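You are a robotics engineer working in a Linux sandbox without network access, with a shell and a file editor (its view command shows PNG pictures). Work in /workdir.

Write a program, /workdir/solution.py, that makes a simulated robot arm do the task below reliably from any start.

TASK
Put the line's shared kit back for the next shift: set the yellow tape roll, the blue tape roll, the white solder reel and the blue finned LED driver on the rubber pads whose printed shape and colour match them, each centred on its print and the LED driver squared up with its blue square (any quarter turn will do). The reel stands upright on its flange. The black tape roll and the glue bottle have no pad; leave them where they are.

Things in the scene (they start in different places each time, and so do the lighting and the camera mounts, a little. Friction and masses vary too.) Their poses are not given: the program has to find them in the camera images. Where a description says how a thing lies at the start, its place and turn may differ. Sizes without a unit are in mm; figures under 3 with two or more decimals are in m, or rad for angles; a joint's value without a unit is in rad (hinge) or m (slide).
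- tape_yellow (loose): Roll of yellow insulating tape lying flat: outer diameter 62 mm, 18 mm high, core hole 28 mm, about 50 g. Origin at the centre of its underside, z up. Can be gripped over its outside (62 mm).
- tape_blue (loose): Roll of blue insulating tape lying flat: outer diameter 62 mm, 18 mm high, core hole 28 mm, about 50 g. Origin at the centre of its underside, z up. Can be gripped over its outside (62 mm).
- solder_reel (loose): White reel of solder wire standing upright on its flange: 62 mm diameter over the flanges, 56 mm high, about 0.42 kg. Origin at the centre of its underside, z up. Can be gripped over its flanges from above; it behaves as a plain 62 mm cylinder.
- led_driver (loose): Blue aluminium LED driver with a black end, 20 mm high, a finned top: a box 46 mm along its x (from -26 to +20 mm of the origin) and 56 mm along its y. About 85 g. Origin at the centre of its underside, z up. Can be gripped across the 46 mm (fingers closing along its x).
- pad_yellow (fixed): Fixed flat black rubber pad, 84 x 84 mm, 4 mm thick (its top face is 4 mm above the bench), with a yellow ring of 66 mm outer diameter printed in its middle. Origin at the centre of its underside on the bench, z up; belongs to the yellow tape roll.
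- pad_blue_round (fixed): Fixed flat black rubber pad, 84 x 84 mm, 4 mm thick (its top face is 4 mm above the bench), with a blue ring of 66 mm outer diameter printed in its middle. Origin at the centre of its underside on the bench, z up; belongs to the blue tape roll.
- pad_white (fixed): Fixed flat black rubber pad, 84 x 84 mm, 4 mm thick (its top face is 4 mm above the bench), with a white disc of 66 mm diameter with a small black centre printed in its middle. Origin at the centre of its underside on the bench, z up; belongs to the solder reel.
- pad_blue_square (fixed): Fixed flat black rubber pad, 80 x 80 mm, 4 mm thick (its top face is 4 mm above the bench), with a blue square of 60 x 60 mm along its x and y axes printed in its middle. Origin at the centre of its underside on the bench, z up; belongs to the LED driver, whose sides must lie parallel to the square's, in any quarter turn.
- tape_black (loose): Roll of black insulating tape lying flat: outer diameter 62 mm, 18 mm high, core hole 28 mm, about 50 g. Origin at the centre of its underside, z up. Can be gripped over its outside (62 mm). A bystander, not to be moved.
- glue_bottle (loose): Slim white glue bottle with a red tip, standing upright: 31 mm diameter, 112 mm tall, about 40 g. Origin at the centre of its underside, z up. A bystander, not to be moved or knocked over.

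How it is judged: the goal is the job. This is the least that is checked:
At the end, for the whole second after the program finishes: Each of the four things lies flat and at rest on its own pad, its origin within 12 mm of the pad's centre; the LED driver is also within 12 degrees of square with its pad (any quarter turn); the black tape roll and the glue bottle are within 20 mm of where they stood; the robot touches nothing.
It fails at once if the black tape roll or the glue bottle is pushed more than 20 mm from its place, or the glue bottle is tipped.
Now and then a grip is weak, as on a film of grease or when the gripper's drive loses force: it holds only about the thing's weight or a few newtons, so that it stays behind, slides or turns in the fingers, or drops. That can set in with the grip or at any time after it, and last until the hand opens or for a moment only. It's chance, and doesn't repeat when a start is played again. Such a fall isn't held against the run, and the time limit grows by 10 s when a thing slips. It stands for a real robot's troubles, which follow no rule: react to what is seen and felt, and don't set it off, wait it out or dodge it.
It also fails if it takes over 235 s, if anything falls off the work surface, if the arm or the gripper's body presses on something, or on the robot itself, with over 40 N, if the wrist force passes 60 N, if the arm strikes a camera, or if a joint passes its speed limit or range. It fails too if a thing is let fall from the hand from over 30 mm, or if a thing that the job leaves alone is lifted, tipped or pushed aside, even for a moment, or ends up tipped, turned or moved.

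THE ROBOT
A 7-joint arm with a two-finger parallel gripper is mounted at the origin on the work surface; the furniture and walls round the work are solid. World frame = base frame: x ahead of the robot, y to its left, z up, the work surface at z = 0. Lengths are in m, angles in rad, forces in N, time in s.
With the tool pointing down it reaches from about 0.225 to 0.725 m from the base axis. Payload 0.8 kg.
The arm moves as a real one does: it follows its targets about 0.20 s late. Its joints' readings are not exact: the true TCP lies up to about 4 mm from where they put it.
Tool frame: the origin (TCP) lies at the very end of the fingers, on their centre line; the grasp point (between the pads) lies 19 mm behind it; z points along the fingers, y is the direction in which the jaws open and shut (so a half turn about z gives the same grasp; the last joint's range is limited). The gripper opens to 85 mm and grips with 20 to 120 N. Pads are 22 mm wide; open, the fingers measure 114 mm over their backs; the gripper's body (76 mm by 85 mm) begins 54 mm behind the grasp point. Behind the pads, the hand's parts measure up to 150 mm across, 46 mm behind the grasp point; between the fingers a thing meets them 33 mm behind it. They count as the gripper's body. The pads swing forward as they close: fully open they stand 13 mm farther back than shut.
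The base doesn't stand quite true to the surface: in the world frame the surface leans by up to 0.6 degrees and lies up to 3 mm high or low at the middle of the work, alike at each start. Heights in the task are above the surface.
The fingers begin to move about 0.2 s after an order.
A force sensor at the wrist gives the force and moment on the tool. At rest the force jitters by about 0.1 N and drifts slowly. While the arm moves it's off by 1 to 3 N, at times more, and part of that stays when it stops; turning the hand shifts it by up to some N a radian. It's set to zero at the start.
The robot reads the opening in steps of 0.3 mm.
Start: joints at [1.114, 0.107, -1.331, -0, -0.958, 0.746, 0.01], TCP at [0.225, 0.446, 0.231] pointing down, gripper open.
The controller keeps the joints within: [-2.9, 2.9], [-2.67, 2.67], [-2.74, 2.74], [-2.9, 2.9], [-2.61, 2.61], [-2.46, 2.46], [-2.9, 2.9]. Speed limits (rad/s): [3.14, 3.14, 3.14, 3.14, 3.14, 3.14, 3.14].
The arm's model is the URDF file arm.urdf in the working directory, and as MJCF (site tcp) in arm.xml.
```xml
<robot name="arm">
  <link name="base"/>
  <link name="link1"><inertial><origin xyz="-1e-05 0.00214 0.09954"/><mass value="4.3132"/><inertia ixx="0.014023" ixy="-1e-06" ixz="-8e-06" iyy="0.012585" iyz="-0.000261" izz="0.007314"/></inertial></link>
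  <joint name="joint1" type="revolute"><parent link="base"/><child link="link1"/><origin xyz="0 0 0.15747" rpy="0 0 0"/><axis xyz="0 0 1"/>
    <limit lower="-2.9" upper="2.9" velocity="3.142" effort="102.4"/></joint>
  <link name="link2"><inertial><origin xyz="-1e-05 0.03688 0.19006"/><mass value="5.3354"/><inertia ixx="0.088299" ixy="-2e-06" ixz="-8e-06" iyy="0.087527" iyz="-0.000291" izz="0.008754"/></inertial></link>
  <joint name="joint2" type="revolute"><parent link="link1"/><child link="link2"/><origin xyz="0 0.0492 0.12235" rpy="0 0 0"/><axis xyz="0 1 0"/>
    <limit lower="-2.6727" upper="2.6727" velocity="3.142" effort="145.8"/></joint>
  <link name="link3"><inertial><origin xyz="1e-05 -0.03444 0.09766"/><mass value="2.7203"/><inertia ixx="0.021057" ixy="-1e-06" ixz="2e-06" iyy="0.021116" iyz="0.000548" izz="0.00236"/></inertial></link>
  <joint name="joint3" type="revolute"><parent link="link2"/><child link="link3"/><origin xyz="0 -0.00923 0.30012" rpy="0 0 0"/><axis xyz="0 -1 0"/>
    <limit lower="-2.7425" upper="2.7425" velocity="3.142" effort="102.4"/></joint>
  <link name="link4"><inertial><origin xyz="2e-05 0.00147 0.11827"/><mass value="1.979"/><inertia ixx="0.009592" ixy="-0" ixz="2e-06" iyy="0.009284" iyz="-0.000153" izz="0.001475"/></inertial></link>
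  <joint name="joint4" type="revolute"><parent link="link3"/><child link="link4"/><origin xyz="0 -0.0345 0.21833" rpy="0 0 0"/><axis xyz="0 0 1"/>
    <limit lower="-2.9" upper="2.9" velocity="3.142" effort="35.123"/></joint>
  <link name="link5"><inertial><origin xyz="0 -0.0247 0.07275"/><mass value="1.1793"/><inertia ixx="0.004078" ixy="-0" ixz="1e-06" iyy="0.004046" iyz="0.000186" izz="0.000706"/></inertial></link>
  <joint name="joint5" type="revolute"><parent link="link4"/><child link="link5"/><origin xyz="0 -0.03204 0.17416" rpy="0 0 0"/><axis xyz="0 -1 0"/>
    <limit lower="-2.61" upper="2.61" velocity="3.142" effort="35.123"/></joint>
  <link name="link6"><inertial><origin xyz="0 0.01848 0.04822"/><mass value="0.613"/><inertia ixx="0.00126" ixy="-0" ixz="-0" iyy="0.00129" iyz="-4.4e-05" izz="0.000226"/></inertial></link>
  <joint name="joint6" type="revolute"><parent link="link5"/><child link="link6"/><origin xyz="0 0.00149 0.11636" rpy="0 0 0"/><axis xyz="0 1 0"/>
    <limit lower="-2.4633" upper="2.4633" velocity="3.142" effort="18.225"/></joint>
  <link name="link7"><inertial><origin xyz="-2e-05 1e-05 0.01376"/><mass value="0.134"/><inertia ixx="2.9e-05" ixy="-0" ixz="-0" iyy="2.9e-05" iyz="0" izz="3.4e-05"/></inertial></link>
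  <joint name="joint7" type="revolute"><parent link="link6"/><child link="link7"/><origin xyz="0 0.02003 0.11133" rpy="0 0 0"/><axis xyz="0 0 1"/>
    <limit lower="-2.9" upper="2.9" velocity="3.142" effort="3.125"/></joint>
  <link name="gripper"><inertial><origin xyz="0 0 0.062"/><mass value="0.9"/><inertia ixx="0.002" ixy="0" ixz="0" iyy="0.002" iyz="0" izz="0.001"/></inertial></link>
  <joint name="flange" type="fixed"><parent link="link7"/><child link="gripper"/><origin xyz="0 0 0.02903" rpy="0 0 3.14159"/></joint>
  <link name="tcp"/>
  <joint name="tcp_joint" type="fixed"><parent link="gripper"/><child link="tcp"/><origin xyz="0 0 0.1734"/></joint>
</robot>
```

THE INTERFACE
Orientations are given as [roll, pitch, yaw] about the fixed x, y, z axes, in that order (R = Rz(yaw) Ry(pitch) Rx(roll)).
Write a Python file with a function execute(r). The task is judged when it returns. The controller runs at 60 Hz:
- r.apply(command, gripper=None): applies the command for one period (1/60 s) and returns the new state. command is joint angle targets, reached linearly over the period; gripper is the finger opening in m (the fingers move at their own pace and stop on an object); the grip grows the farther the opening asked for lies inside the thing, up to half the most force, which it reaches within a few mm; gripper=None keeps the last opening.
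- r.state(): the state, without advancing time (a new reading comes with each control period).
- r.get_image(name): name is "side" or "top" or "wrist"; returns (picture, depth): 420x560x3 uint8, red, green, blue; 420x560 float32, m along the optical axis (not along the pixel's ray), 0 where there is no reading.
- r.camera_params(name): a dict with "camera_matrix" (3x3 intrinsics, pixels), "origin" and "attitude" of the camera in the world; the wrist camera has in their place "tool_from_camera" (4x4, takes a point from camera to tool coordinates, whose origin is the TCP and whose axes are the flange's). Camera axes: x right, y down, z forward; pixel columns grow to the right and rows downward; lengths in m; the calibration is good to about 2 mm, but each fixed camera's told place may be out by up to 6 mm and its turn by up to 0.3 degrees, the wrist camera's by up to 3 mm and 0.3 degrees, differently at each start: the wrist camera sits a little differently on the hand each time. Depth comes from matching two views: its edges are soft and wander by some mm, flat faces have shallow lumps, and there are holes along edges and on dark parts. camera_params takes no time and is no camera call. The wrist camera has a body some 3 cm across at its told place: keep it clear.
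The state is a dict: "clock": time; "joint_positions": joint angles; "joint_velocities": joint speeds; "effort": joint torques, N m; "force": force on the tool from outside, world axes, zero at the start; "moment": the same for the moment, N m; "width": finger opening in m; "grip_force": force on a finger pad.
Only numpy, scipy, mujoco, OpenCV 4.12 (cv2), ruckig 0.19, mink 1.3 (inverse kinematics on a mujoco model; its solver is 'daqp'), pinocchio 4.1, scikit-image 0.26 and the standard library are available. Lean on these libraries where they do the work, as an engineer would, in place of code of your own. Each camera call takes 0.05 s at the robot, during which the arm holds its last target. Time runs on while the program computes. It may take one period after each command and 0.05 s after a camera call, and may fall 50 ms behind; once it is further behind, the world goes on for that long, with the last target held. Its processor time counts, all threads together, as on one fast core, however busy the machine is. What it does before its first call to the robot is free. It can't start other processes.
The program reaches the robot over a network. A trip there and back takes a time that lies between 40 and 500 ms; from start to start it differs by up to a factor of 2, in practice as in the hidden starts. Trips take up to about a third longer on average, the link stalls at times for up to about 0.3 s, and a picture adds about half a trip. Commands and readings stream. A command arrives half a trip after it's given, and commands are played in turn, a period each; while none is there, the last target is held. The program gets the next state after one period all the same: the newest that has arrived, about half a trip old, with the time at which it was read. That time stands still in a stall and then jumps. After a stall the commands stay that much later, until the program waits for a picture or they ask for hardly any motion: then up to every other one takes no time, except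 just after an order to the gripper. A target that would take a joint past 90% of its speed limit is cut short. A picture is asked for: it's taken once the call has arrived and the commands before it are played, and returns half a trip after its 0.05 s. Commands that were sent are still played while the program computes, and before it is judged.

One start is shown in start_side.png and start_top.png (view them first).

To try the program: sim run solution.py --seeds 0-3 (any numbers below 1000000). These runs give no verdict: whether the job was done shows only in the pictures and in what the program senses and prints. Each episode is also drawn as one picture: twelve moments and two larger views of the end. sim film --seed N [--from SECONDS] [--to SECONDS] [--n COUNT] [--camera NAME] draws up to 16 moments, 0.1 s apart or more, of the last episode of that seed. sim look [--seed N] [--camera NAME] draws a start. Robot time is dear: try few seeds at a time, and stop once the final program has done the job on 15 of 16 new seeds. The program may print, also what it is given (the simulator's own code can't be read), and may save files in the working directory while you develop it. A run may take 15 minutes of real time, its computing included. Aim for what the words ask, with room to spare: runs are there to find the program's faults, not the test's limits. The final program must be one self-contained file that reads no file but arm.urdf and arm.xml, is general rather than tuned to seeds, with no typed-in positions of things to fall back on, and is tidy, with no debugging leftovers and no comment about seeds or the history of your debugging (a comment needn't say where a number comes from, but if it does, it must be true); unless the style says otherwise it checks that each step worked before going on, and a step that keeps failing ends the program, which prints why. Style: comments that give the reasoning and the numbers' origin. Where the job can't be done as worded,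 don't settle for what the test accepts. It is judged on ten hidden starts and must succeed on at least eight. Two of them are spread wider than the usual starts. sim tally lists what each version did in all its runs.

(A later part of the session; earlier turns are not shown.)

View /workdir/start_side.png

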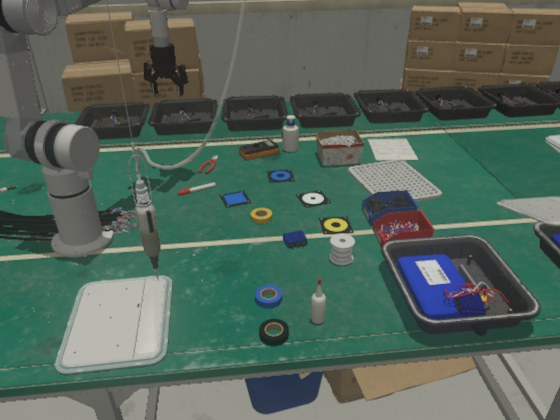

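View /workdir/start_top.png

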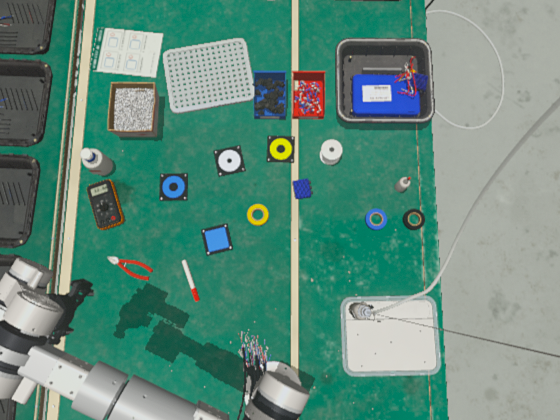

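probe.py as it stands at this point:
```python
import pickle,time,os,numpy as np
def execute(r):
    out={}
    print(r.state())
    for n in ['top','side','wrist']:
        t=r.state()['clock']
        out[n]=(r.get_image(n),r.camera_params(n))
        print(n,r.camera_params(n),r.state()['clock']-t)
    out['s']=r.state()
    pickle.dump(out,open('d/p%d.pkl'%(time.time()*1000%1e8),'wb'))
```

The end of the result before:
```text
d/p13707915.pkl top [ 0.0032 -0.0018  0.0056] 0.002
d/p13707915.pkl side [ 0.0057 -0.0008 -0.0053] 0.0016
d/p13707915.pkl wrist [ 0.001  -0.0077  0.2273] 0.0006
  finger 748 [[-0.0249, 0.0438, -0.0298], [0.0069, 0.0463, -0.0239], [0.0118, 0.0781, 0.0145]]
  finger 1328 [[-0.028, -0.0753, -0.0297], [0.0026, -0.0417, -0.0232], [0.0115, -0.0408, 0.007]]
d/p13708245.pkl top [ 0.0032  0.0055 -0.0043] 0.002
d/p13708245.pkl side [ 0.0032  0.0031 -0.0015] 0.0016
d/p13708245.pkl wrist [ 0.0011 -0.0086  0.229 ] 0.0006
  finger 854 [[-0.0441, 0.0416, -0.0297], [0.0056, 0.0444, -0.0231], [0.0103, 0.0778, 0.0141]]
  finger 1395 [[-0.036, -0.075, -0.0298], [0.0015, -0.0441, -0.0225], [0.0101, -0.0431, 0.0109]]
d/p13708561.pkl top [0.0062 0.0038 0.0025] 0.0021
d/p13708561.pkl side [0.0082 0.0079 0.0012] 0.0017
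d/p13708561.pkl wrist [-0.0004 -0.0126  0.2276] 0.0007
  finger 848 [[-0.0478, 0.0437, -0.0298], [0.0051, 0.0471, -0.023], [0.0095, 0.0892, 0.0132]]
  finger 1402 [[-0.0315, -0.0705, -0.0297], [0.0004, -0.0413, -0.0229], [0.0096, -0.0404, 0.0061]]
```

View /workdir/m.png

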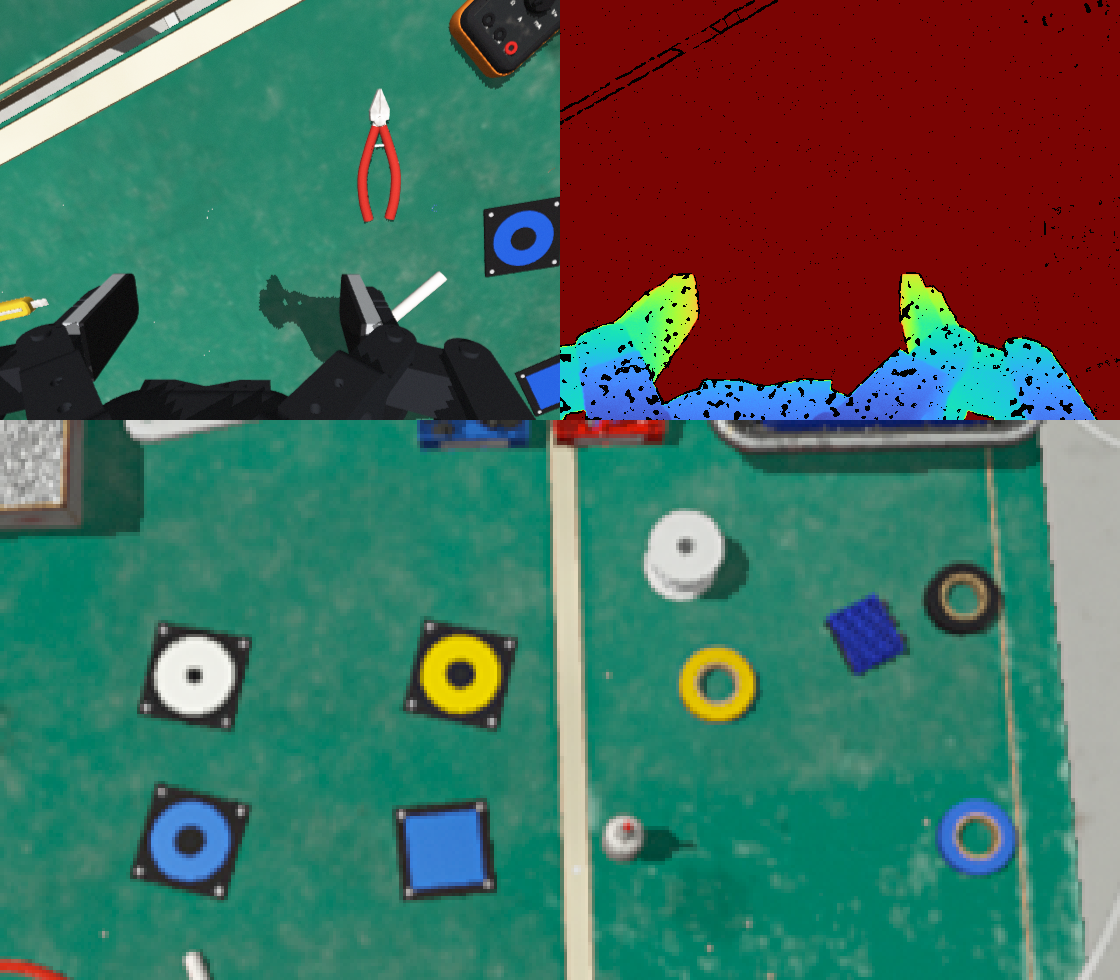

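```bash
cd /workdir; cat > base.py <<'E'
import cv2, mink, mujoco, numpy as np, ruckig
from scipy import ndimage
from scipy.spatial.transform import Rotation
cv2.setNumThreads(1)
DT=1/60
def wrap(a, period=2*np.pi):
    return (a+period/2)%period-period/2
def down(yaw):
    return Rotation.from_euler('xyz',[np.pi,0,yaw]).as_matrix()
class Arm:
    def __init__(self, r):
        self.r=r
        self.model=mujoco.MjModel.from_xml_path('arm.xml')
        self.ik=mink.Configuration(self.model); self.fk=mink.Configuration(self.model)
        self.task=mink.FrameTask('tcp','site',position_cost=1.,orientation_cost=.5)
        self.posture=mink.PostureTask(self.model,cost=[0,0,0,1e-2,1e-3,1e-3,0])
        self.limits=[mink.ConfigurationLimit(self.model)]
        self.state=r.state(); self.q=np.array(self.state['joint_positions'])
        self.ik.update(self.q); self.posture.set_target(self.q)
        T=self.tool(self.q); self.pose=np.r_[T[:3,3],np.arctan2(T[1,0],T[0,0])]
        self.log=[]
    def tool(self,q):
        self.fk.update(np.array(q)); return self.fk.get_transform_frame_to_world('tcp','site').as_matrix()
    def solve(self,pose,n=2):
        self.task.set_target(mink.SE3.from_rotation_and_translation(mink.SO3.from_matrix(down(pose[3])),pose[:3]))
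        for _ in range(n):
            self.ik.integrate_inplace(mink.solve_ik(self.ik,[self.task,self.posture],DT,'daqp',damping=1e-5,limits=self.limits),DT)
        return self.ik.q.copy()
    def tick(self,g=None):
        self.state=s=self.r.apply(self.q,g)
        self.log.append(np.r_[s['clock'],self.q,s['joint_positions'],s['effort'],s['force'],s['width'],s['grip_force'],self.pose,self.tool(s['joint_positions'])[:3,3]])
    def move(self,goal,v=.25,a=.6):
        goal=np.array(goal,float);p0=self.pose.copy();d=goal-p0
        L=max(np.linalg.norm(d[:3]),abs(d[3])*.2,1e-6)
        i=ruckig.InputParameter(1);i.target_position=[L];i.max_velocity=[v];i.max_acceleration=[a];i.max_jerk=[5*a]
        t=ruckig.Trajectory(1);ruckig.Ruckig(1).calculate(i,t)
        for k in np.arange(DT,t.duration+DT,DT):
            self.pose=p0+d*t.at_time(min(k,t.duration))[0][0]/L
            self.q=self.solve(self.pose);self.tick()
    def hold(self,t,g=None):
        for _ in range(int(t/DT)): self.tick(g)
E
cat > t.py <<'E'
from base import *
import time
class R:
    def state(s): return {'joint_positions':[1.114, 0.107, -1.331, -0, -0.958, 0.746, 0.01]}
a=Arm(R());print(a.pose)
for r_ in (.225,.3,.4,.5,.6,.7,.725,.76,.8):
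  for z in (0,.15):
    t=time.time();q=a.solve(np.array([r_,0,z,0.]),50);print(r_,z,q.round(2),(a.tool(q)[:3,3]-[r_,0,z]).round(4),round((time.time()-t)/50,5))
print(a.solve(np.array([.5,0,z,1.]),50))
E
python3 t.py
cat > v3.py <<'E'
exec(open('v.py').read().split("o=pickle")[0])
o=pickle.load(open('d/p13707915.pkl','rb'));(im,d),p=o['top'];P=cloud(d,p)
for uv in [(426,250),(343,248),(290,158),(306,202),(259,209),(207,203),(158,201),(214,249),(351,164),(402,173)]:
    print(uv,np.median(P[uv[1]-3:uv[1]+4,uv[0]-3:uv[0]+4].reshape(-1,3),axis=0).round(3))
E
python3 v3.py
```

```text
[0.22502464 0.44641575 0.23094374 1.10400265]
0.225 0 [ 0.02 -0.86 -2.6  -0.   -0.8   0.6   0.02] [-0. -0.  0.] 9e-05
0.225 0.15 [ 0.02 -0.93 -2.28 -0.   -1.    0.79  0.02] [ 0. -0. -0.] 7e-05
0.3 0 [ 0.02 -0.42 -2.35  0.   -0.71  0.5   0.02] [-0. -0.  0.] 7e-05
0.3 0.15 [ 0.02 -0.59 -2.1   0.   -0.92  0.71  0.02] [-0. -0.  0.] 7e-05
0.4 0 [ 0.01 -0.03 -2.02  0.   -0.7   0.45  0.01] [-0. -0.  0.] 7e-05
0.4 0.15 [ 0.01 -0.21 -1.83  0.   -0.87  0.65  0.01] [-0. -0.  0.] 7e-05
0.5 0 [ 0.01  0.29 -1.67  0.   -0.72  0.46  0.01] [ 0. -0.  0.] 0.0001
0.5 0.15 [ 0.01  0.13 -1.5   0.   -0.87  0.64  0.01] [ 0. -0.  0.] 7e-05
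0.6 0 [ 0.01  0.59 -1.27  0.   -0.77  0.51  0.01] [ 0. -0.  0.] 7e-05
0.6 0.15 [ 0.01  0.46 -1.09  0.   -0.91  0.68  0.01] [ 0. -0.  0.] 7e-05
0.7 0 [ 0.01  0.95 -0.74  0.   -0.85  0.6   0.01] [ 0. -0.  0.] 7e-05
0.7 0.15 [ 0.01  0.89 -0.49 -0.   -0.98  0.79  0.01] [-0. -0. -0.] 7e-05
0.725 0 [ 0.01  1.07 -0.54  0.   -0.89  0.64  0.01] [ 0. -0.  0.] 7e-05
0.725 0.15 [ 0.01  1.05 -0.24 -0.   -1.    0.86  0.01] [-0. -0. -0.] 7e-05
0.76 0 [ 0.01  1.32 -0.13 -0.   -0.94  0.75  0.01] [-0. -0. -0.] 7e-05
0.76 0.15 [ 0.01  1.27  0.06 -0.   -0.77  1.17  0.01] [-0. -0. -0.] 7e-05
0.8 0 [ 0.01  1.5   0.05 -0.   -0.43  1.27  0.01] [-0.  0. -0.] 7e-05
0.8 0.15 [ 0.01  1.39  0.05 -0.    0.14  1.93  0.01] [-0.0132 -0.0001 -0.0015] 7e-05
[ 1.01003251e-02  2.12790503e+00  1.78476996e+00 -3.98131566e-07
 -1.46171534e+00  1.33674135e+00 -9.89897396e-01]
(426, 250) [ 0.382 -0.443  0.009]
(343, 248) [ 0.391 -0.202  0.008]
(290, 158) [ 0.659 -0.052  0.024]
(306, 202) [ 0.524 -0.096  0.052]
(259, 209) [0.509 0.042 0.009]
(207, 203) [0.53  0.196 0.01 ]
(158, 201) [0.537 0.341 0.01 ]
(214, 249) [0.393 0.174 0.009]
(351, 164) [ 0.643 -0.235  0.008]
(402, 173) [ 0.597 -0.368  0.073]
```

```bash
cd /workdir; python3 - <<'E'
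s=open('base.py').read()
s=s.replace("cost=[0,0,0,1e-2,1e-3,1e-3,0]","cost=[0,0,0,1e-2,0,1e-2,0]")
s=s.replace("    def solve(self,pose,n=2):\n","    def solve(self,pose,n=2):\n        self.posture.set_target(np.array([0,0,0,0,0,np.interp(np.hypot(*pose[:2]),[.5,.75],[.746,1.35]),0]))\n")
open('base.py','w').write(s)
E
python3 t.py | head -20
cat base.py > probe.py; cat >> probe.py <<'E'
import pickle
def execute(r):
    a=Arm(r);out=[]
    def snap(n):
        a.hold(.5);im=r.get_image('wrist');s=r.state();out.append((n,im,r.camera_params('wrist'),a.tool(s['joint_positions']),s,a.pose.copy()))
        print(n,s['clock'],(a.tool(s['joint_positions'])[:3,3]-a.pose[:3]).round(4),(s['joint_positions']-a.q).round(4),s['force'].round(1))
    for n,p in [('pw',(.537,.341,.15,.5)),('ps',(.53,.196,.15,0)),('pb',(.393,.174,.15,.4)),('py',(.509,.042,.15,0)),('py2',(.509,.042,.15,1.5)),('py3',(.509,.042,.15,-1.5)),('drv',(.659,-.052,.15,0)),('reel',(.524,-.096,.15,0)),('bt',(.391,-.202,.15,0))]:
        a.move(p);snap(n)
    a.move((.42,-.2,.15,0))
    a.move((.42,-.44,.15,0),v=.05);a.move((.382,-.443,.15,0),v=.05);snap('yt')
    a.move((.382,-.443,.03,0),v=.1);snap('ytlow')
    a.move((.382,-.443,.003,0),v=.03);a.hold(.3);a.hold(1.2,.05);a.move((.382,-.443,.04,0));snap('ythand')
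    a.move((.382,-.443,.008,0),v=.05);a.hold(.8);f0=a.state['force'][2]
    while a.state['force'][2]-f0<4 and a.pose[2]>-.003:
        a.pose[2]-=.003*DT;a.q=a.solve(a.pose);a.tick()
    a.hold(.8);a.hold(1,.085);a.move((.382,-.443,.15,0));snap('yt2')
    pickle.dump((out,np.array(a.log)),open('d/w3.pkl','wb'))
E
sim run probe.py --seeds 3
```

```text
[0.22502464 0.44641575 0.23094374 1.10400265]
0.225 0 [ 0.02 -0.94 -2.66  0.   -0.68  0.75  0.02] [-0.  0.  0.] 8e-05
0.225 0.15 [ 0.02 -0.91 -2.26 -0.   -1.04  0.75  0.02] [-0.  0. -0.] 7e-05
0.3 0 [ 0.02 -0.5  -2.45 -0.   -0.45  0.75  0.02] [ 0. -0.  0.] 7e-05
0.3 0.15 [ 0.02 -0.61 -2.12 -0.   -0.88  0.75  0.02] [-0. -0. -0.] 7e-05
0.4 0 [ 0.01 -0.09 -2.14 -0.   -0.35  0.75  0.01] [ 0.  0. -0.] 7e-05
0.4 0.15 [ 0.01 -0.24 -1.87 -0.   -0.77  0.75  0.01] [-0.  0.  0.] 7e-05
0.5 0 [ 0.01  0.23 -1.8  -0.   -0.37  0.75  0.01] [ 0. -0.  0.] 7e-05
0.5 0.15 [ 0.01  0.1  -1.55 -0.   -0.75  0.75  0.01] [0. 0. 0.] 7e-05
0.6 0 [ 0.01  0.51 -1.49  0.   -0.15  0.99  0.01] [-0. -0. -0.] 7e-05
0.6 0.15 [ 0.01  0.38 -1.27 -0.   -0.51  0.99  0.01] [-0. -0. -0.] 7e-05
0.7 0 [ 0.01  0.82 -1.09  0.   -0.    1.23  0.01] [ 0. -0. -0.] 7e-05
0.7 0.15 [ 0.01  0.72 -0.86 -0.   -0.33  1.23  0.01] [0. 0. 0.] 6e-05
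0.725 0 [ 0.01  0.92 -0.95  0.    0.02  1.29  0.01] [-0.  0.  0.] 7e-05
0.725 0.15 [ 0.01  0.83 -0.71 -0.   -0.31  1.29  0.01] [0. 0. 0.] 7e-05
0.76 0 [ 0.01  1.07 -0.72 -0.   -0.    1.35  0.01] [-0.  0. -0.] 7e-05
0.76 0.15 [ 0.01  1.03 -0.39 -0.   -0.36  1.35  0.01] [ 0. -0.  0.] 7e-05
0.8 0 [ 0.01  1.37 -0.21 -0.   -0.22  1.35  0.01] [0. 0. 0.] 7e-05
0.8 0.15 [ 0.01  0.98 -0.57 -0.   -0.03  1.56  0.01] [-0.0415 -0.0003 -0.0118] 7e-05
[ 1.01001717e-02  9.87959483e-02 -1.54662084e+00 -1.85374824e-12
seed 3: ran (46.93 s)
  peaks (forces smoothed over 0.04 s; joint_speed as a share of its limit): {'wrist_N': 8.88, 'joint_speed': 0.44}
  printed:
    pw 2.7917 [-0.0001  0.0001  0.0001] [ 0.0003 -0.0002 -0.0001 -0.0002 -0.0001  0.     -0.    ] [ 0.  -0.6 -0.3]
    ps 4.925 [ 0.      0.0001 -0.    ] [ 0.0003  0.0001  0.0001 -0.0002  0.0001  0.      0.    ] [ 0.  -0.5 -0.3]
    pb 7.0417 [ 0.0001 -0.     -0.0001] [-0.0001  0.0003  0.0002 -0.0002  0.0001 -0.0002  0.    ] [ 0.1 -0.5 -0.1]
    py 9.3167 [-0.0001  0.0003  0.    ] [ 0.0003 -0.0002 -0.0001  0.0003 -0.0001 -0.     -0.    ] [-0.1 -0.8 -0.2]
    py2 12.075 [ 0.     -0.0001  0.    ] [-0.      0.      0.     -0.0001 -0.      0.      0.0001] [-0.4  0.  -0.4]
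    py3 16.0333 [-0. -0. -0.] [-0.      0.     -0.     -0.0001 -0.     -0.     -0.0001] [-0.6 -1.2 -0.2]
    drv 18.7917 [-0.0002  0.     -0.0009] [ 0.0001  0.0013 -0.0001 -0.0001 -0.     -0.      0.0001] [ 0.2 -0.6 -0.3]
    reel 20.9167 [ 0.0001  0.     -0.    ] [ 0.0001  0.0003  0.0002 -0.0001  0.0002  0.     -0.    ] [ 0.2 -0.6 -0.1]
    bt 23.15 [ 0.0001  0.     -0.    ] [ 0.0003  0.0002  0.0001 -0.0001  0.0001 -0.0001 -0.    ] [ 0.4 -0.7 -0.2]
    yt 30.8583 [ 0. -0. -0.] [ 0.0001  0.0001  0.0001 -0.0002  0.     -0.     -0.    ] [ 0.3 -0.7 -0.2]
    ytlow 33.375 [ 0.0001 -0.0001  0.0001] [-0.     -0.0001  0.0001  0.0001  0.     -0.0003 -0.    ] [ 0.1 -0.7  0. ]
    ythand 37.6667 [-0.0001  0.     -0.0001] [-0.0001  0.0001 -0.0001  0.0001 -0.      0.     -0.    ] [ 0.3 -0.8 -0.7]
    yt2 45.5167 [ 0.      0.0001 -0.0002] [ 0.0001  0.0002 -0.0002  0.0002 -0.     -0.0002 -0.    ] [ 0.1 -0.6 -0.1]
seed 3 drawn, picture: /workdir/pics/film_4_3.png
1 run
```

```bash
cd /workdir; cat > v4.py <<'E'
import pickle,numpy as np,cv2
out,log=pickle.load(open('d/w3.pkl','rb'))
ims=[o[1][0][...,::-1] for o in out if o[0] in('pw','ps','pb','py2','drv','reel','bt','ythand','yt2')]
cv2.imwrite('m.png',np.vstack([np.hstack(ims[i:i+3]) for i in(0,3,6)]))
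np.set_printoptions(linewidth=200,suppress=True,precision=4)
for l in log[(log[:,0]>24)&(log[:,0]<30)][::20]: print(l[0].round(2),l[15:22].round(1),l[22:25].round(1))
for l in log[(log[:,0]>34)&(log[:,0]<44.5)][::6]: print(l[0].round(2),l[22:25].round(1),l[25:27],l[29],l[33])
E
python3 v4.py
```

View /workdir/m.png

View /workdir/pics/film_4_3.png

```text
24.02 [  0.9 -19.3  24.2  -0.3   2.4  -0.1   0. ] [ 1.2 -0.1 -0.1]
24.36 [ -2.2 -17.8  24.8  -0.3   2.5  -0.   -0. ] [ 0.1 -0.7 -0.4]
24.68 [ -1.5 -18.9  24.9  -0.3   2.5   0.   -0.1] [ 0.9 -1.5  0.4]
25.02 [ -1.5 -19.8  24.8  -0.2   2.2   0.2  -0.1] [ 0.7 -0.3  0.4]
25.34 [ -1.5 -20.6  24.8  -0.1   1.4   0.1  -0. ] [ 0.1 -0.8  0.1]
25.68 [ -1.5 -21.6  24.8  -0.2   1.2   0.3  -0.1] [ 0.1 -1.2  0.6]
26.02 [ -1.5 -22.3  24.7   0.    2.5   0.3  -0.1] [ 0.3  0.2 -0.9]
26.35 [ -1.5 -23.3  24.8  -0.    2.6   0.4  -0.1] [ 0.7 -0.7 -0.3]
26.68 [ -1.5 -24.1  24.9  -0.1   2.6   0.4  -0.1] [ 0.1 -0.5 -0.1]
27.02 [ -1.5 -25.   24.9  -0.1   2.7   0.4  -0.1] [ 0.2 -1.  -0.4]
27.35 [ -1.5 -25.8  25.   -0.3   2.7   0.3  -0. ] [-0.5 -0.  -0.1]
27.69 [ -1.5 -26.9  25.   -0.6   2.7   0.4  -0. ] [ 0.1 -1.9 -0.1]
28.02 [ -1.5 -27.9  25.   -0.7   2.9   0.4  -0.1] [-0.1 -0.5 -0.9]
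28.35 [ -1.5 -28.9  25.1  -0.8   2.9   0.4  -0.1] [-0.3 -0.6  0.7]
28.68 [ -1.5 -30.   25.3  -1.    2.9   0.4  -0.1] [-0.1 -0.2 -0.4]
29.02 [ -1.5 -31.2  25.3  -1.2   2.9   0.4  -0.1] [ 0.9 -0.8 -0.2]
29.33 [ -1.6 -32.8  24.7  -1.3   2.8   0.4  -0. ] [ 0.2 -1.1  0.3]
29.68 [ -1.6 -37.8  19.2  -1.6   1.6  -0.4  -0.1] [ 0.6 -0.3 -0.8]
34.01 [ 0.5 -0.9  0.3] [0.0854 0.    ] 0.013999999999999995 0.027139031024267568
34.11 [ 0.7 -0.7  0.1] [0.0854 0.    ] 0.010999999999999989 0.024186631859478447
34.21 [ 0.7 -0.7  0.3] [0.0854 0.    ] 0.007999999999999997 0.021338409029845018
34.31 [ 0.6 -0.9 -0.5] [0.0854 0.    ] 0.005018518518518516 0.018459603686944603
34.42 [-0.2 -0.8 -0.6] [0.0854 0.    ] 0.003148148148148143 0.015252886694764933
34.5 [ 0.1 -0.3 -0. ] [0.0854 0.    ] 0.0029999999999999957 0.012782482682275081
34.59 [ 0.2 -0.7 -0.1] [0.0854 0.    ] 0.0029999999999999957 0.010068241128421002
34.71 [ 0.1 -0.8 -0.3] [0.0854 0.    ] 0.0029999999999999957 0.006616450225595927
34.82 [ 0.3 -0.5 -0.3] [0.0854 0.    ] 0.0029999999999999957 0.0041551363031557265
34.91 [ 0.3 -0.5  0.2] [0.0854 0.    ] 0.0029999999999999957 0.0034642500560772838
35.01 [ 0.2 -0.6 -0.2] [0.0854 0.    ] 0.0029999999999999957 0.0034027063097223365
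35.09 [ 0.  -0.7 -0. ] [0.0854 0.    ] 0.0029999999999999957 0.0032939882957193634
35.2 [ 0.2 -0.8 -0.2] [0.0854 0.    ] 0.0029999999999999957 0.0031570868390720097
35.31 [ 0.  -0.2  0.3] [0.0754 0.0657] 0.0029999999999999957 0.003146613799486775
35.41 [-0.1  0.3  2.2] [0.0614 2.0592] 0.0029999999999999957 0.003109930429476937
35.49 [ 0.8 -1.7  1.2] [ 0.0593 64.2778] 0.0029999999999999957 0.004559127067915947
35.61 [-0.5 -0.5  4.3] [ 0.0593 65.0749] 0.0029999999999999957 0.003917065601204056
35.71 [-0.1 -0.7  3. ] [ 0.0593 64.9218] 0.0029999999999999957 0.00392782571996772
35.81 [-0.1 -0.6  3.6] [ 0.0593 64.943 ] 0.0029999999999999957 0.003926705840131578
35.92 [-0.3 -0.5  4.2] [ 0.0593 65.033 ] 0.0029999999999999957 0.003917270854889993
36.01 [-0.3 -0.5  4.6] [ 0.0593 65.0735] 0.003018518518518514 0.003917421753407951
36.11 [-0.4 -0.5  4.8] [ 0.0593 65.1063] 0.004185185185185181 0.003905390473346537
36.21 [-0.5 -0.4  5.1] [ 0.0593 65.13  ] 0.009227195802310913 0.003909053722452538
36.32 [-0.4 -0.4  5.1] [ 0.0593 65.1343] 0.018146615968186185 0.003911686740163289
36.41 [-0.5 -0.5  5.1] [ 0.0593 65.1352] 0.028068790265373348 0.003905870931888822
36.51 [ 0.3 -1.3  4.2] [ 0.0593 65.083 ] 0.035993718693872384 0.003908822968631431
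36.62 [-1.7  0.4 -1. ] [ 0.0593 64.5389] 0.03949724080876701 0.004400112529988093
36.72 [-1.   0.1 -0.9] [ 0.0593 64.5422] 0.039999999996905074 0.011378225615336773
36.82 [-0. -1.  0.] [ 0.0593 64.5464] 0.04 0.02393185747420143
36.91 [-0.2 -1.   0.5] [ 0.0593 64.5453] 0.04 0.03214613184238213
37.01 [-0.2 -1.3 -0.1] [ 0.0593 64.5452] 0.04 0.03661234836643745
37.12 [ 0.7 -0.7 -0.8] [ 0.0593 64.5454] 0.04 0.03854125185275706
37.22 [ 0.3 -0.6 -0.8] [ 0.0593 64.5459] 0.04 0.03902151880891719
37.76 [ 0.4 -0.7 -0.8] [ 0.0593 64.5458] 0.03971064814814815 0.03993801050050805
37.85 [ 0.2 -0.8 -0.7] [ 0.0593 64.5461] 0.03707850041253947 0.039963864046243636
37.94 [ 0.3 -0.7 -0.8] [ 0.0593 64.546 ] 0.032288305577012365 0.039980470012318636
38.04 [ 0.3 -0.7 -0.7] [ 0.0593 64.5459] 0.027288305577012367 0.03998234814497906
38.16 [ 0.2 -0.6 -0.7] [ 0.0593 64.5453] 0.022288305577012363 0.03998144791094915
38.25 [-0.2 -0.3  0.2] [ 0.0593 64.5476] 0.017288305577012365 0.04003172290120821
38.35 [-0.4 -0.4 -0.3] [ 0.0593 64.5455] 0.01232899076219755 0.03742079818651706
38.45 [-0.7 -0.1 -0.7] [ 0.0593 64.5438] 0.008757773592095203 0.030947812629720323
38.56 [ 0.7 -1.2  0.4] [ 0.0593 64.5448] 0.008001642530763887 0.025050370245559783
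38.66 [ 0.2 -1.3 -0.3] [ 0.0593 64.5442] 0.008000000000000007 0.0201846166786758
38.74 [-0.5 -0.6 -1.1] [ 0.0593 64.5442] 0.008000000000000007 0.01587922045832696
38.85 [-0.  -0.9 -0.9] [ 0.0593 64.5431] 0.008000000000000007 0.01110634860560153
38.95 [-0.4 -0.8 -0.7] [ 0.0593 64.5432] 0.008000000000000007 0.00902911736918241
39.04 [ 0.  -0.9 -0.5] [ 0.0593 64.5438] 0.008000000000000007 0.008699683297859112
39.15 [ 0.2 -0.8 -0.4] [ 0.0593 64.5431] 0.008000000000000007 0.008528228333971571
39.25 [ 0.3 -0.5 -0.5] [ 0.0593 64.5432] 0.008000000000000007 0.008300189746160314
39.35 [ 0.3 -0.8 -0.6] [ 0.0593 64.5426] 0.008000000000000007 0.008195483134156384
39.45 [ 0.2 -0.7 -0.5] [ 0.0593 64.5432] 0.007750000000000009 0.008132511739017884
39.55 [ 0.2 -0.5 -0.6] [ 0.0593 64.5433] 0.00745000000000001 0.008068882971588698
39.65 [ 0.2 -0.5 -0.5] [ 0.0593 64.5439] 0.007150000000000012 0.008035553306782933
39.73 [ 0.  -0.5 -0.4] [ 0.0593 64.5438] 0.006850000000000014 0.008019412975148743
39.85 [-0.1 -0.7 -0.6] [ 0.0593 64.5435] 0.006550000000000016 0.00786829403342068
39.95 [ 0.  -0.6 -0.5] [ 0.0593 64.5439] 0.006250000000000018 0.007570759910804886
40.04 [-0.1 -0.8 -0.5] [ 0.0593 64.5428] 0.0059500000000000195 0.0073034324144244656
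40.15 [ 0.  -0.9 -0.6] [ 0.0593 64.5435] 0.005650000000000021 0.006996891694445007
40.26 [ 0.1 -0.4 -0.6] [ 0.0593 64.543 ] 0.005350000000000023 0.006699509415782595
40.35 [ 0.1 -0.7 -0.7] [ 0.0593 64.5431] 0.005050000000000025 0.006428516516935545
40.44 [ 0.2 -0.7 -0.7] [ 0.0593 64.5429] 0.004750000000000027 0.006152109382150106
40.54 [-0.1 -0.8 -0.5] [ 0.0593 64.5427] 0.004450000000000029 0.005858971506490618
40.65 [-0.1 -0.7 -0.5] [ 0.0593 64.5432] 0.00415000000000003 0.005530961034478948
40.74 [-0.2 -0.8 -0.5] [ 0.0593 64.5433] 0.0038500000000000313 0.005259628060209964
40.85 [ 0.  -0.4 -0.4] [ 0.0593 64.5439] 0.0035500000000000306 0.004934085304979907
40.96 [ 0.1 -0.7 -0.5] [ 0.0593 64.5431] 0.0032500000000000298 0.004615180527810542
41.06 [-0.1 -0.7 -0.6] [ 0.0593 64.543 ] 0.002950000000000029 0.004309420542755599
41.1 [-0.  -0.8 -0.5] [ 0.0593 64.5432] 0.002650000000000028 0.004187933065966071
41.25 [ 0.  -0.6  0.3] [ 0.0593 64.6257] 0.0023500000000000274 0.003931356218824067
41.35 [-0.1 -0.6  1.2] [ 0.0593 64.7208] 0.0020500000000000266 0.003923690176107747
41.45 [-0.4 -0.4  2.1] [ 0.0593 64.8331] 0.001750000000000027 0.003919228748617443
41.55 [-0.6  0.2  3.5] [ 0.0593 64.9756] 0.0014500000000000274 0.0039097019688942025
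41.66 [-0.8  0.4  5.4] [ 0.0593 65.1583] 0.0014000000000000275 0.003890285982391134
41.73 [-1.   0.4  6.2] [ 0.0593 65.2664] 0.0014000000000000275 0.003882152996835031
41.84 [-1.1  0.5  7.2] [ 0.0593 65.346 ] 0.0014000000000000275 0.00388522489467813
41.96 [-1.1  0.7  8.1] [ 0.0593 65.4191] 0.0014000000000000275 0.003880239988178741
42.05 [-1.3  0.8  8.3] [ 0.0593 65.4555] 0.0014000000000000275 0.0038744571135791717
42.15 [-1.3  0.9  8.5] [ 0.0593 65.47  ] 0.0014000000000000275 0.003877423093572141
42.25 [-1.3  0.9  8.6] [ 0.0593 65.4754] 0.0014000000000000275 0.003874320882136878
42.35 [-1.3  1.   8.6] [ 0.0593 65.4779] 0.0014000000000000275 0.003876025067250377
42.44 [-1.3  0.9  8.6] [ 0.0593 65.4781] 0.0014000000000000275 0.003870460091793315
42.54 [-1.3  0.9  8.6] [ 0.0593 65.4789] 0.0014000000000000275 0.0038759810579470644
42.66 [-1.3  0.9  8.7] [ 0.0593 65.4796] 0.0014000000000000275 0.0038717578001819797
42.76 [-1.2  0.9  8.6] [ 0.0593 65.4796] 0.0014000000000000275 0.003875003400005461
42.83 [-1.1  0.6  0.7] [ 0.0599 44.833 ] 0.0014000000000000275 0.003787770840720489
42.95 [-0.7  0.8 -0.9] [0.0754 0.    ] 0.0014000000000000275 -0.00017628478472814235
43.05 [-0.4 -0.6 -0.1] [0.0848 0.    ] 0.0014000000000000275 0.00021102561330021974
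43.15 [ 0.2 -0.2  0. ] [0.0851 0.    ] 0.0014000000000000275 -0.00015130715309449871
43.26 [ 0.5 -0.7  0.1] [0.0851 0.    ] 0.0014000000000000275 6.522926897800652e-05
43.36 [-0.1 -1.1 -0.2] [0.0851 0.    ] 0.0014000000000000275 -3.138645336514534e-05
43.45 [-0.1 -1.1 -0.1] [0.0851 0.    ] 0.0016893518518518794 -0.00017342075838383542
43.55 [ 0.3 -0.7 -0.1] [0.0851 0.    ] 0.004481018518518546 0.00015095633047065848
43.63 [ 0.1 -0.8 -0.3] [0.0851 0.    ] 0.012483333333333362 -0.0002728997326888749
43.75 [ 0.2 -0.8  0.1] [0.0851 0.    ] 0.026483333333333355 0.00017119314120608853
43.85 [ 0.  -0.8 -0.2] [0.0851 0.    ] 0.04626622310624884 -0.00023082303019547612
43.94 [-0.3 -1.3 -0.8] [0.0851 0.    ] 0.06977022335451759 0.00026527706233739345
44.04 [ 0.1 -1.2 -2.2] [0.0851 0.    ] 0.0940024867998814 0.005354687676082326
44.13 [ 0.7 -1.  -0.9] [0.0851 0.    ] 0.11596301344234025 0.01695861203097615
44.24 [-0.1 -1.2 -0.6] [0.0851 0.    ] 0.13286891350897873 0.03556642452251316
44.36 [ 1.5 -0.5 -0.9] [0.0851 0.    ] 0.14378196629735898 0.059838445407032675
44.43 [ 2.1 -0.9  0.6] [0.0851 0.    ] 0.14885303955165152 0.07732465442969455
```

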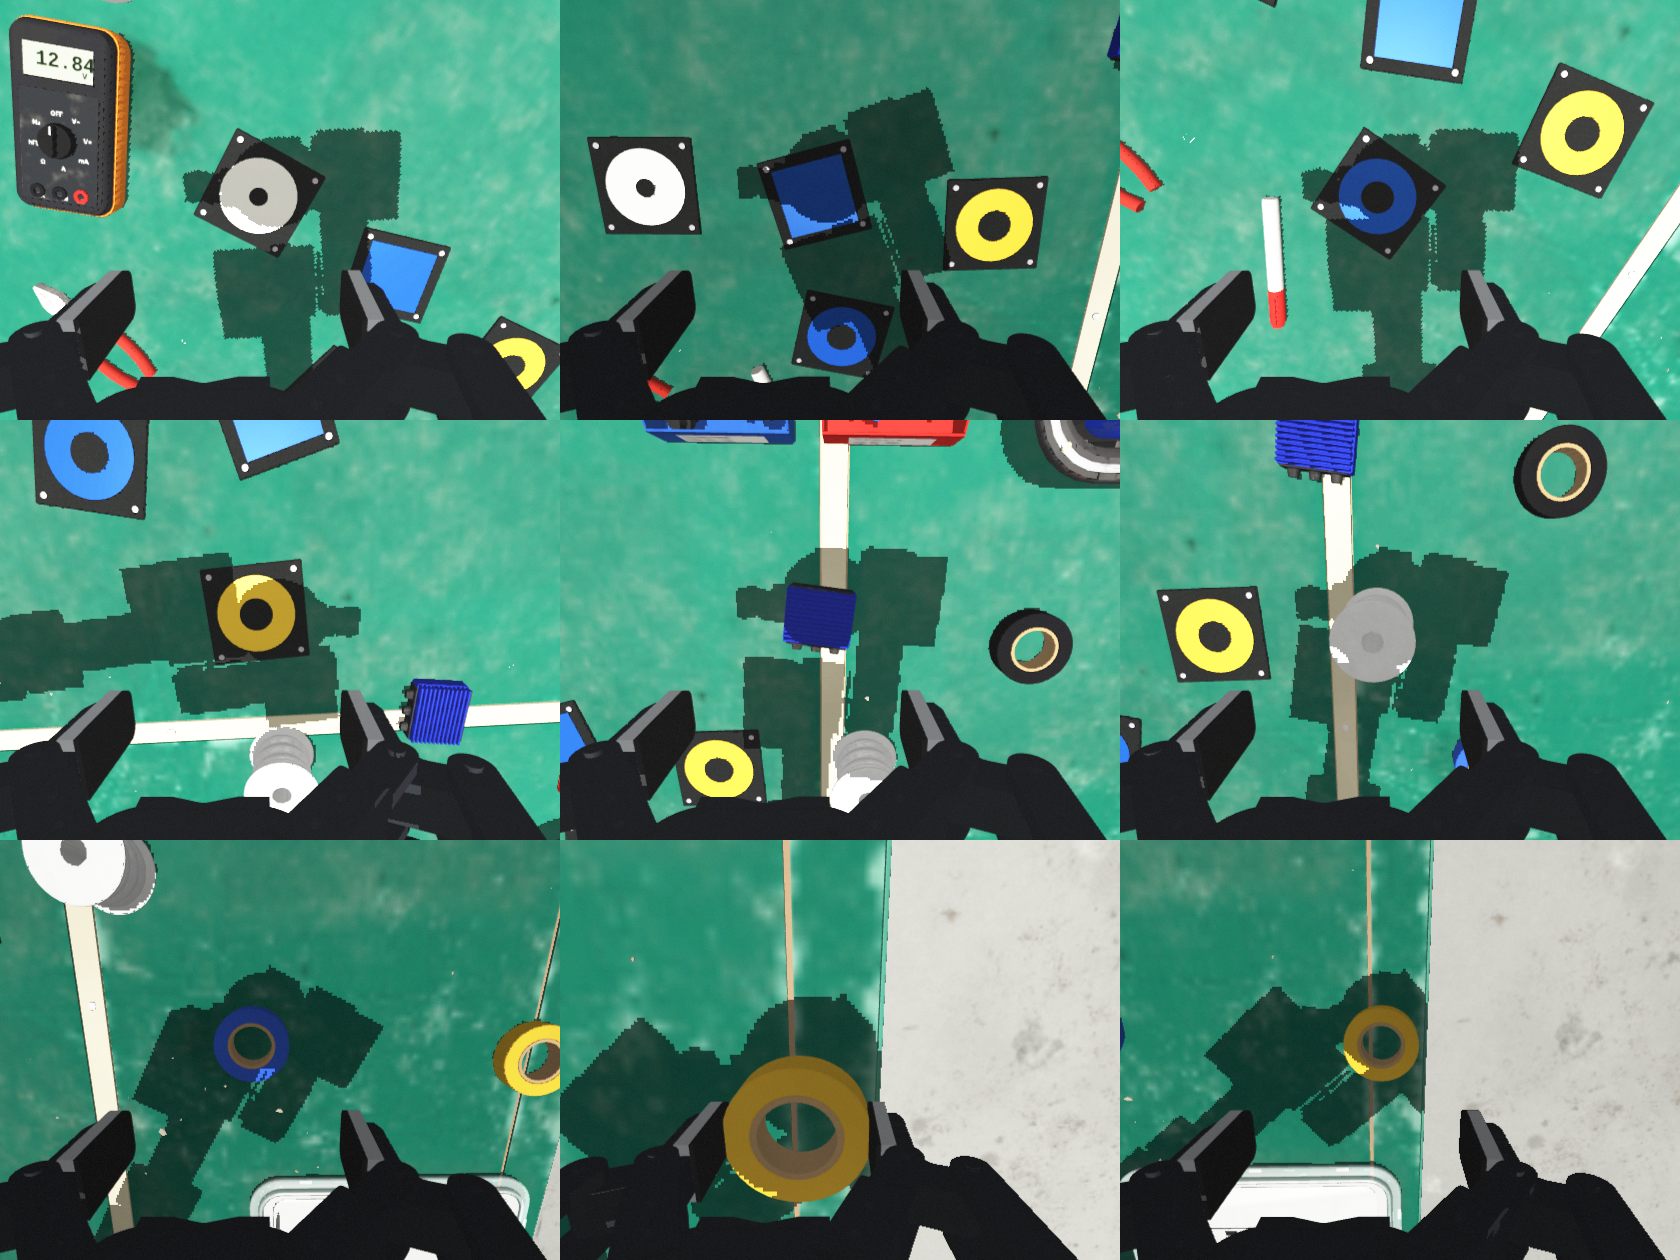

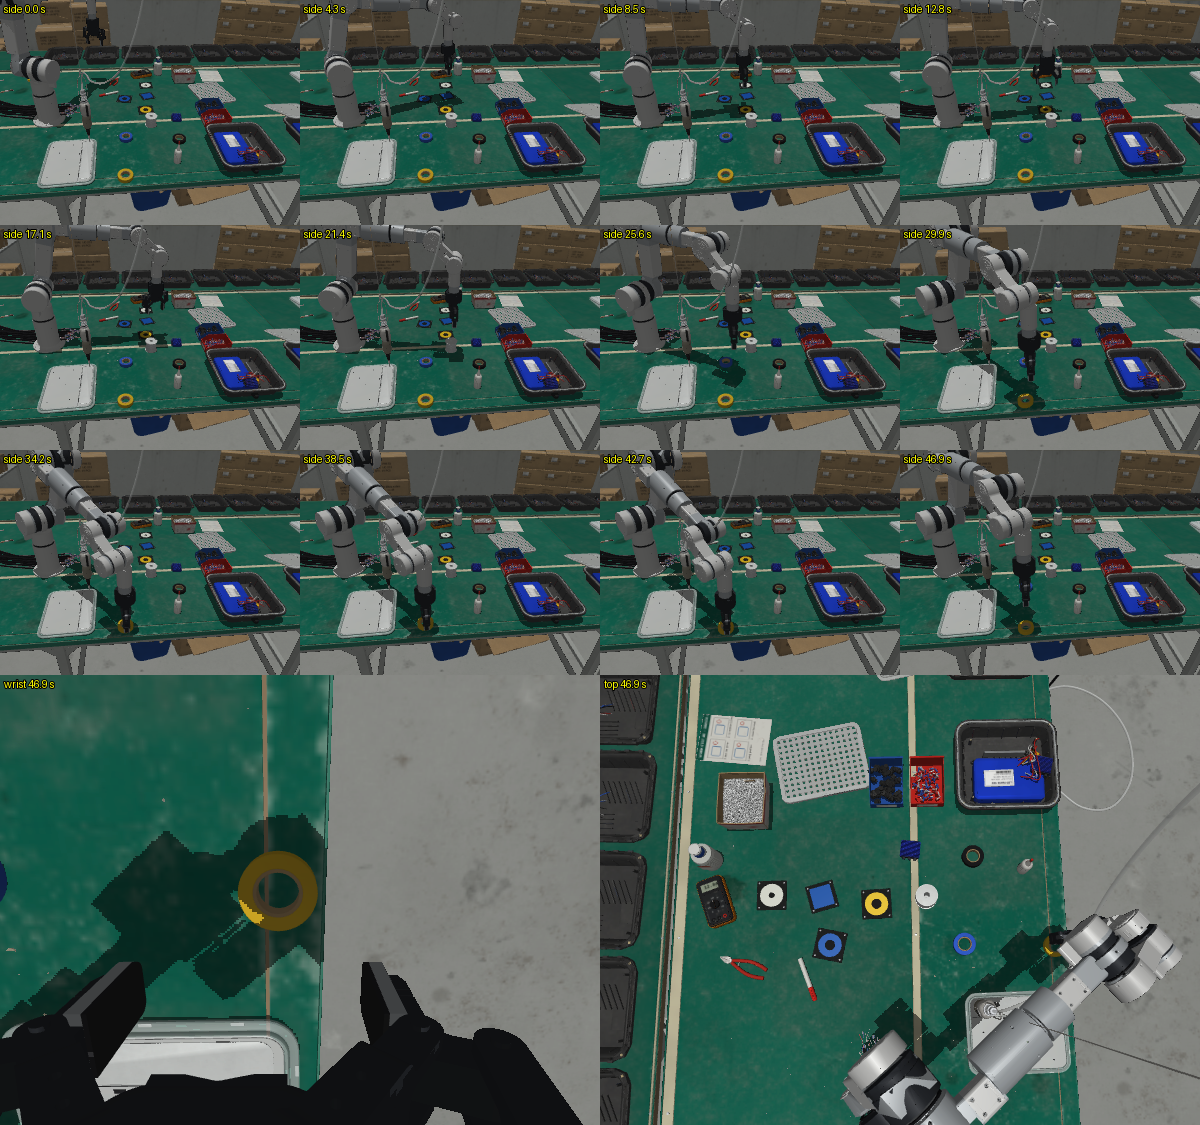

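```bash
cd /workdir; cat > v5.py <<'E'
import pickle,glob,numpy as np,cv2
from scipy.spatial.transform import Rotation as Ro
out,log=pickle.load(open('d/w3.pkl','rb'))
def ortho(im,d,K,T,c,H,half,step):
    v,u=np.mgrid[:420,:560]
    P=np.dstack([(u-K[0,2])/K[0,0]*d,(v-K[1,2])/K[1,1]*d,d])@T[:3,:3].T+T[:3,3]
    hsv=cv2.cvtColor(im,cv2.COLOR_RGB2HSV)
    m=(hsv[...,0]>70)&(hsv[...,0]<92)&(hsv[...,1]>100)&(d>0)&(abs(P[...,2])<.03)
    Q=P[m];A=np.c_[Q[:,:2],np.ones(len(Q))];pl=np.linalg.lstsq(A,Q[:,2],rcond=None)[0]
    h=(P[...,2]-P[...,:2]@pl[:2]-pl[2]).astype('f4');h[d==0]=-1
    g=np.arange(-half,half,step);X,Y=np.meshgrid(g+c[0],g+c[1],indexing='ij')
    W=np.dstack([X,Y,X*pl[0]+Y*pl[1]+pl[2]+H]);C=(W-T[:3,3])@T[:3,:3];uv=(C@K.T);uv=(uv[...,:2]/uv[...,2:]).astype('f4')
    a=cv2.remap(im,uv,None,cv2.INTER_LINEAR);b=cv2.remap(h,uv,None,cv2.INTER_NEAREST)
    col=cv2.applyColorMap((np.clip((b-H+.02)/.03,0,1)*255).astype('u1'),cv2.COLORMAP_TURBO)
    print(pl.round(4),round(pl@[*c,1],4))
    return cv2.resize(np.vstack([a[...,::-1],col]),(240,480),interpolation=cv2.INTER_NEAREST)
r1=[]
for n,(im,d),p,T,s,pose in out:
    H={'ps':.004,'drv':.02,'reel':.056,'bt':.018,'yt':.018,'ythand':.055,'ytlow':.018}.get(n)
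    if H: r1.append(ortho(im,d,p['camera_matrix'],T@p['tool_from_camera'],pose[:2],H,.06,.0005))
o=pickle.load(open('d/p13707915.pkl','rb'));(im,d),p=o['top'];T=np.eye(4);T[:3,:3]=Ro.from_euler('xyz',p['attitude']).as_matrix();T[:3,3]=p['origin']
r2=[ortho(im,d,p['camera_matrix'],T,c,H,.06,.002) for c,H in [((.393,.174),.004),((.659,-.052),.02),((.524,-.096),.056),((.391,-.202),.018),((.382,-.443),.018),((.643,-.235),.018),((.597,-.368),.075)]]
cv2.imwrite('m.png',np.vstack([np.hstack(r1),np.hstack(r2)]))
E
python3 v5.py
```

View /workdir/m.png

```text
[ 0.0004 -0.003   0.005 ] 0.0046
[-0.0014 -0.0012  0.0058] 0.005
[-0.0025 -0.0003  0.0055] 0.0042
[-0.0033  0.0018  0.005 ] 0.0034
[-0.0031  0.0058  0.0065] 0.0028
[-0.0046  0.0072  0.0077] 0.0028
[-0.006   0.0054  0.008 ] 0.0033
[ 0.0033 -0.0018  0.0056] 0.0066
[ 0.0033 -0.0018  0.0056] 0.0079
[ 0.0033 -0.0018  0.0056] 0.0075
[ 0.0033 -0.0018  0.0056] 0.0073
[ 0.0033 -0.0018  0.0056] 0.0077
[ 0.0033 -0.0018  0.0056] 0.0082
[ 0.0033 -0.0018  0.0056] 0.0082
```

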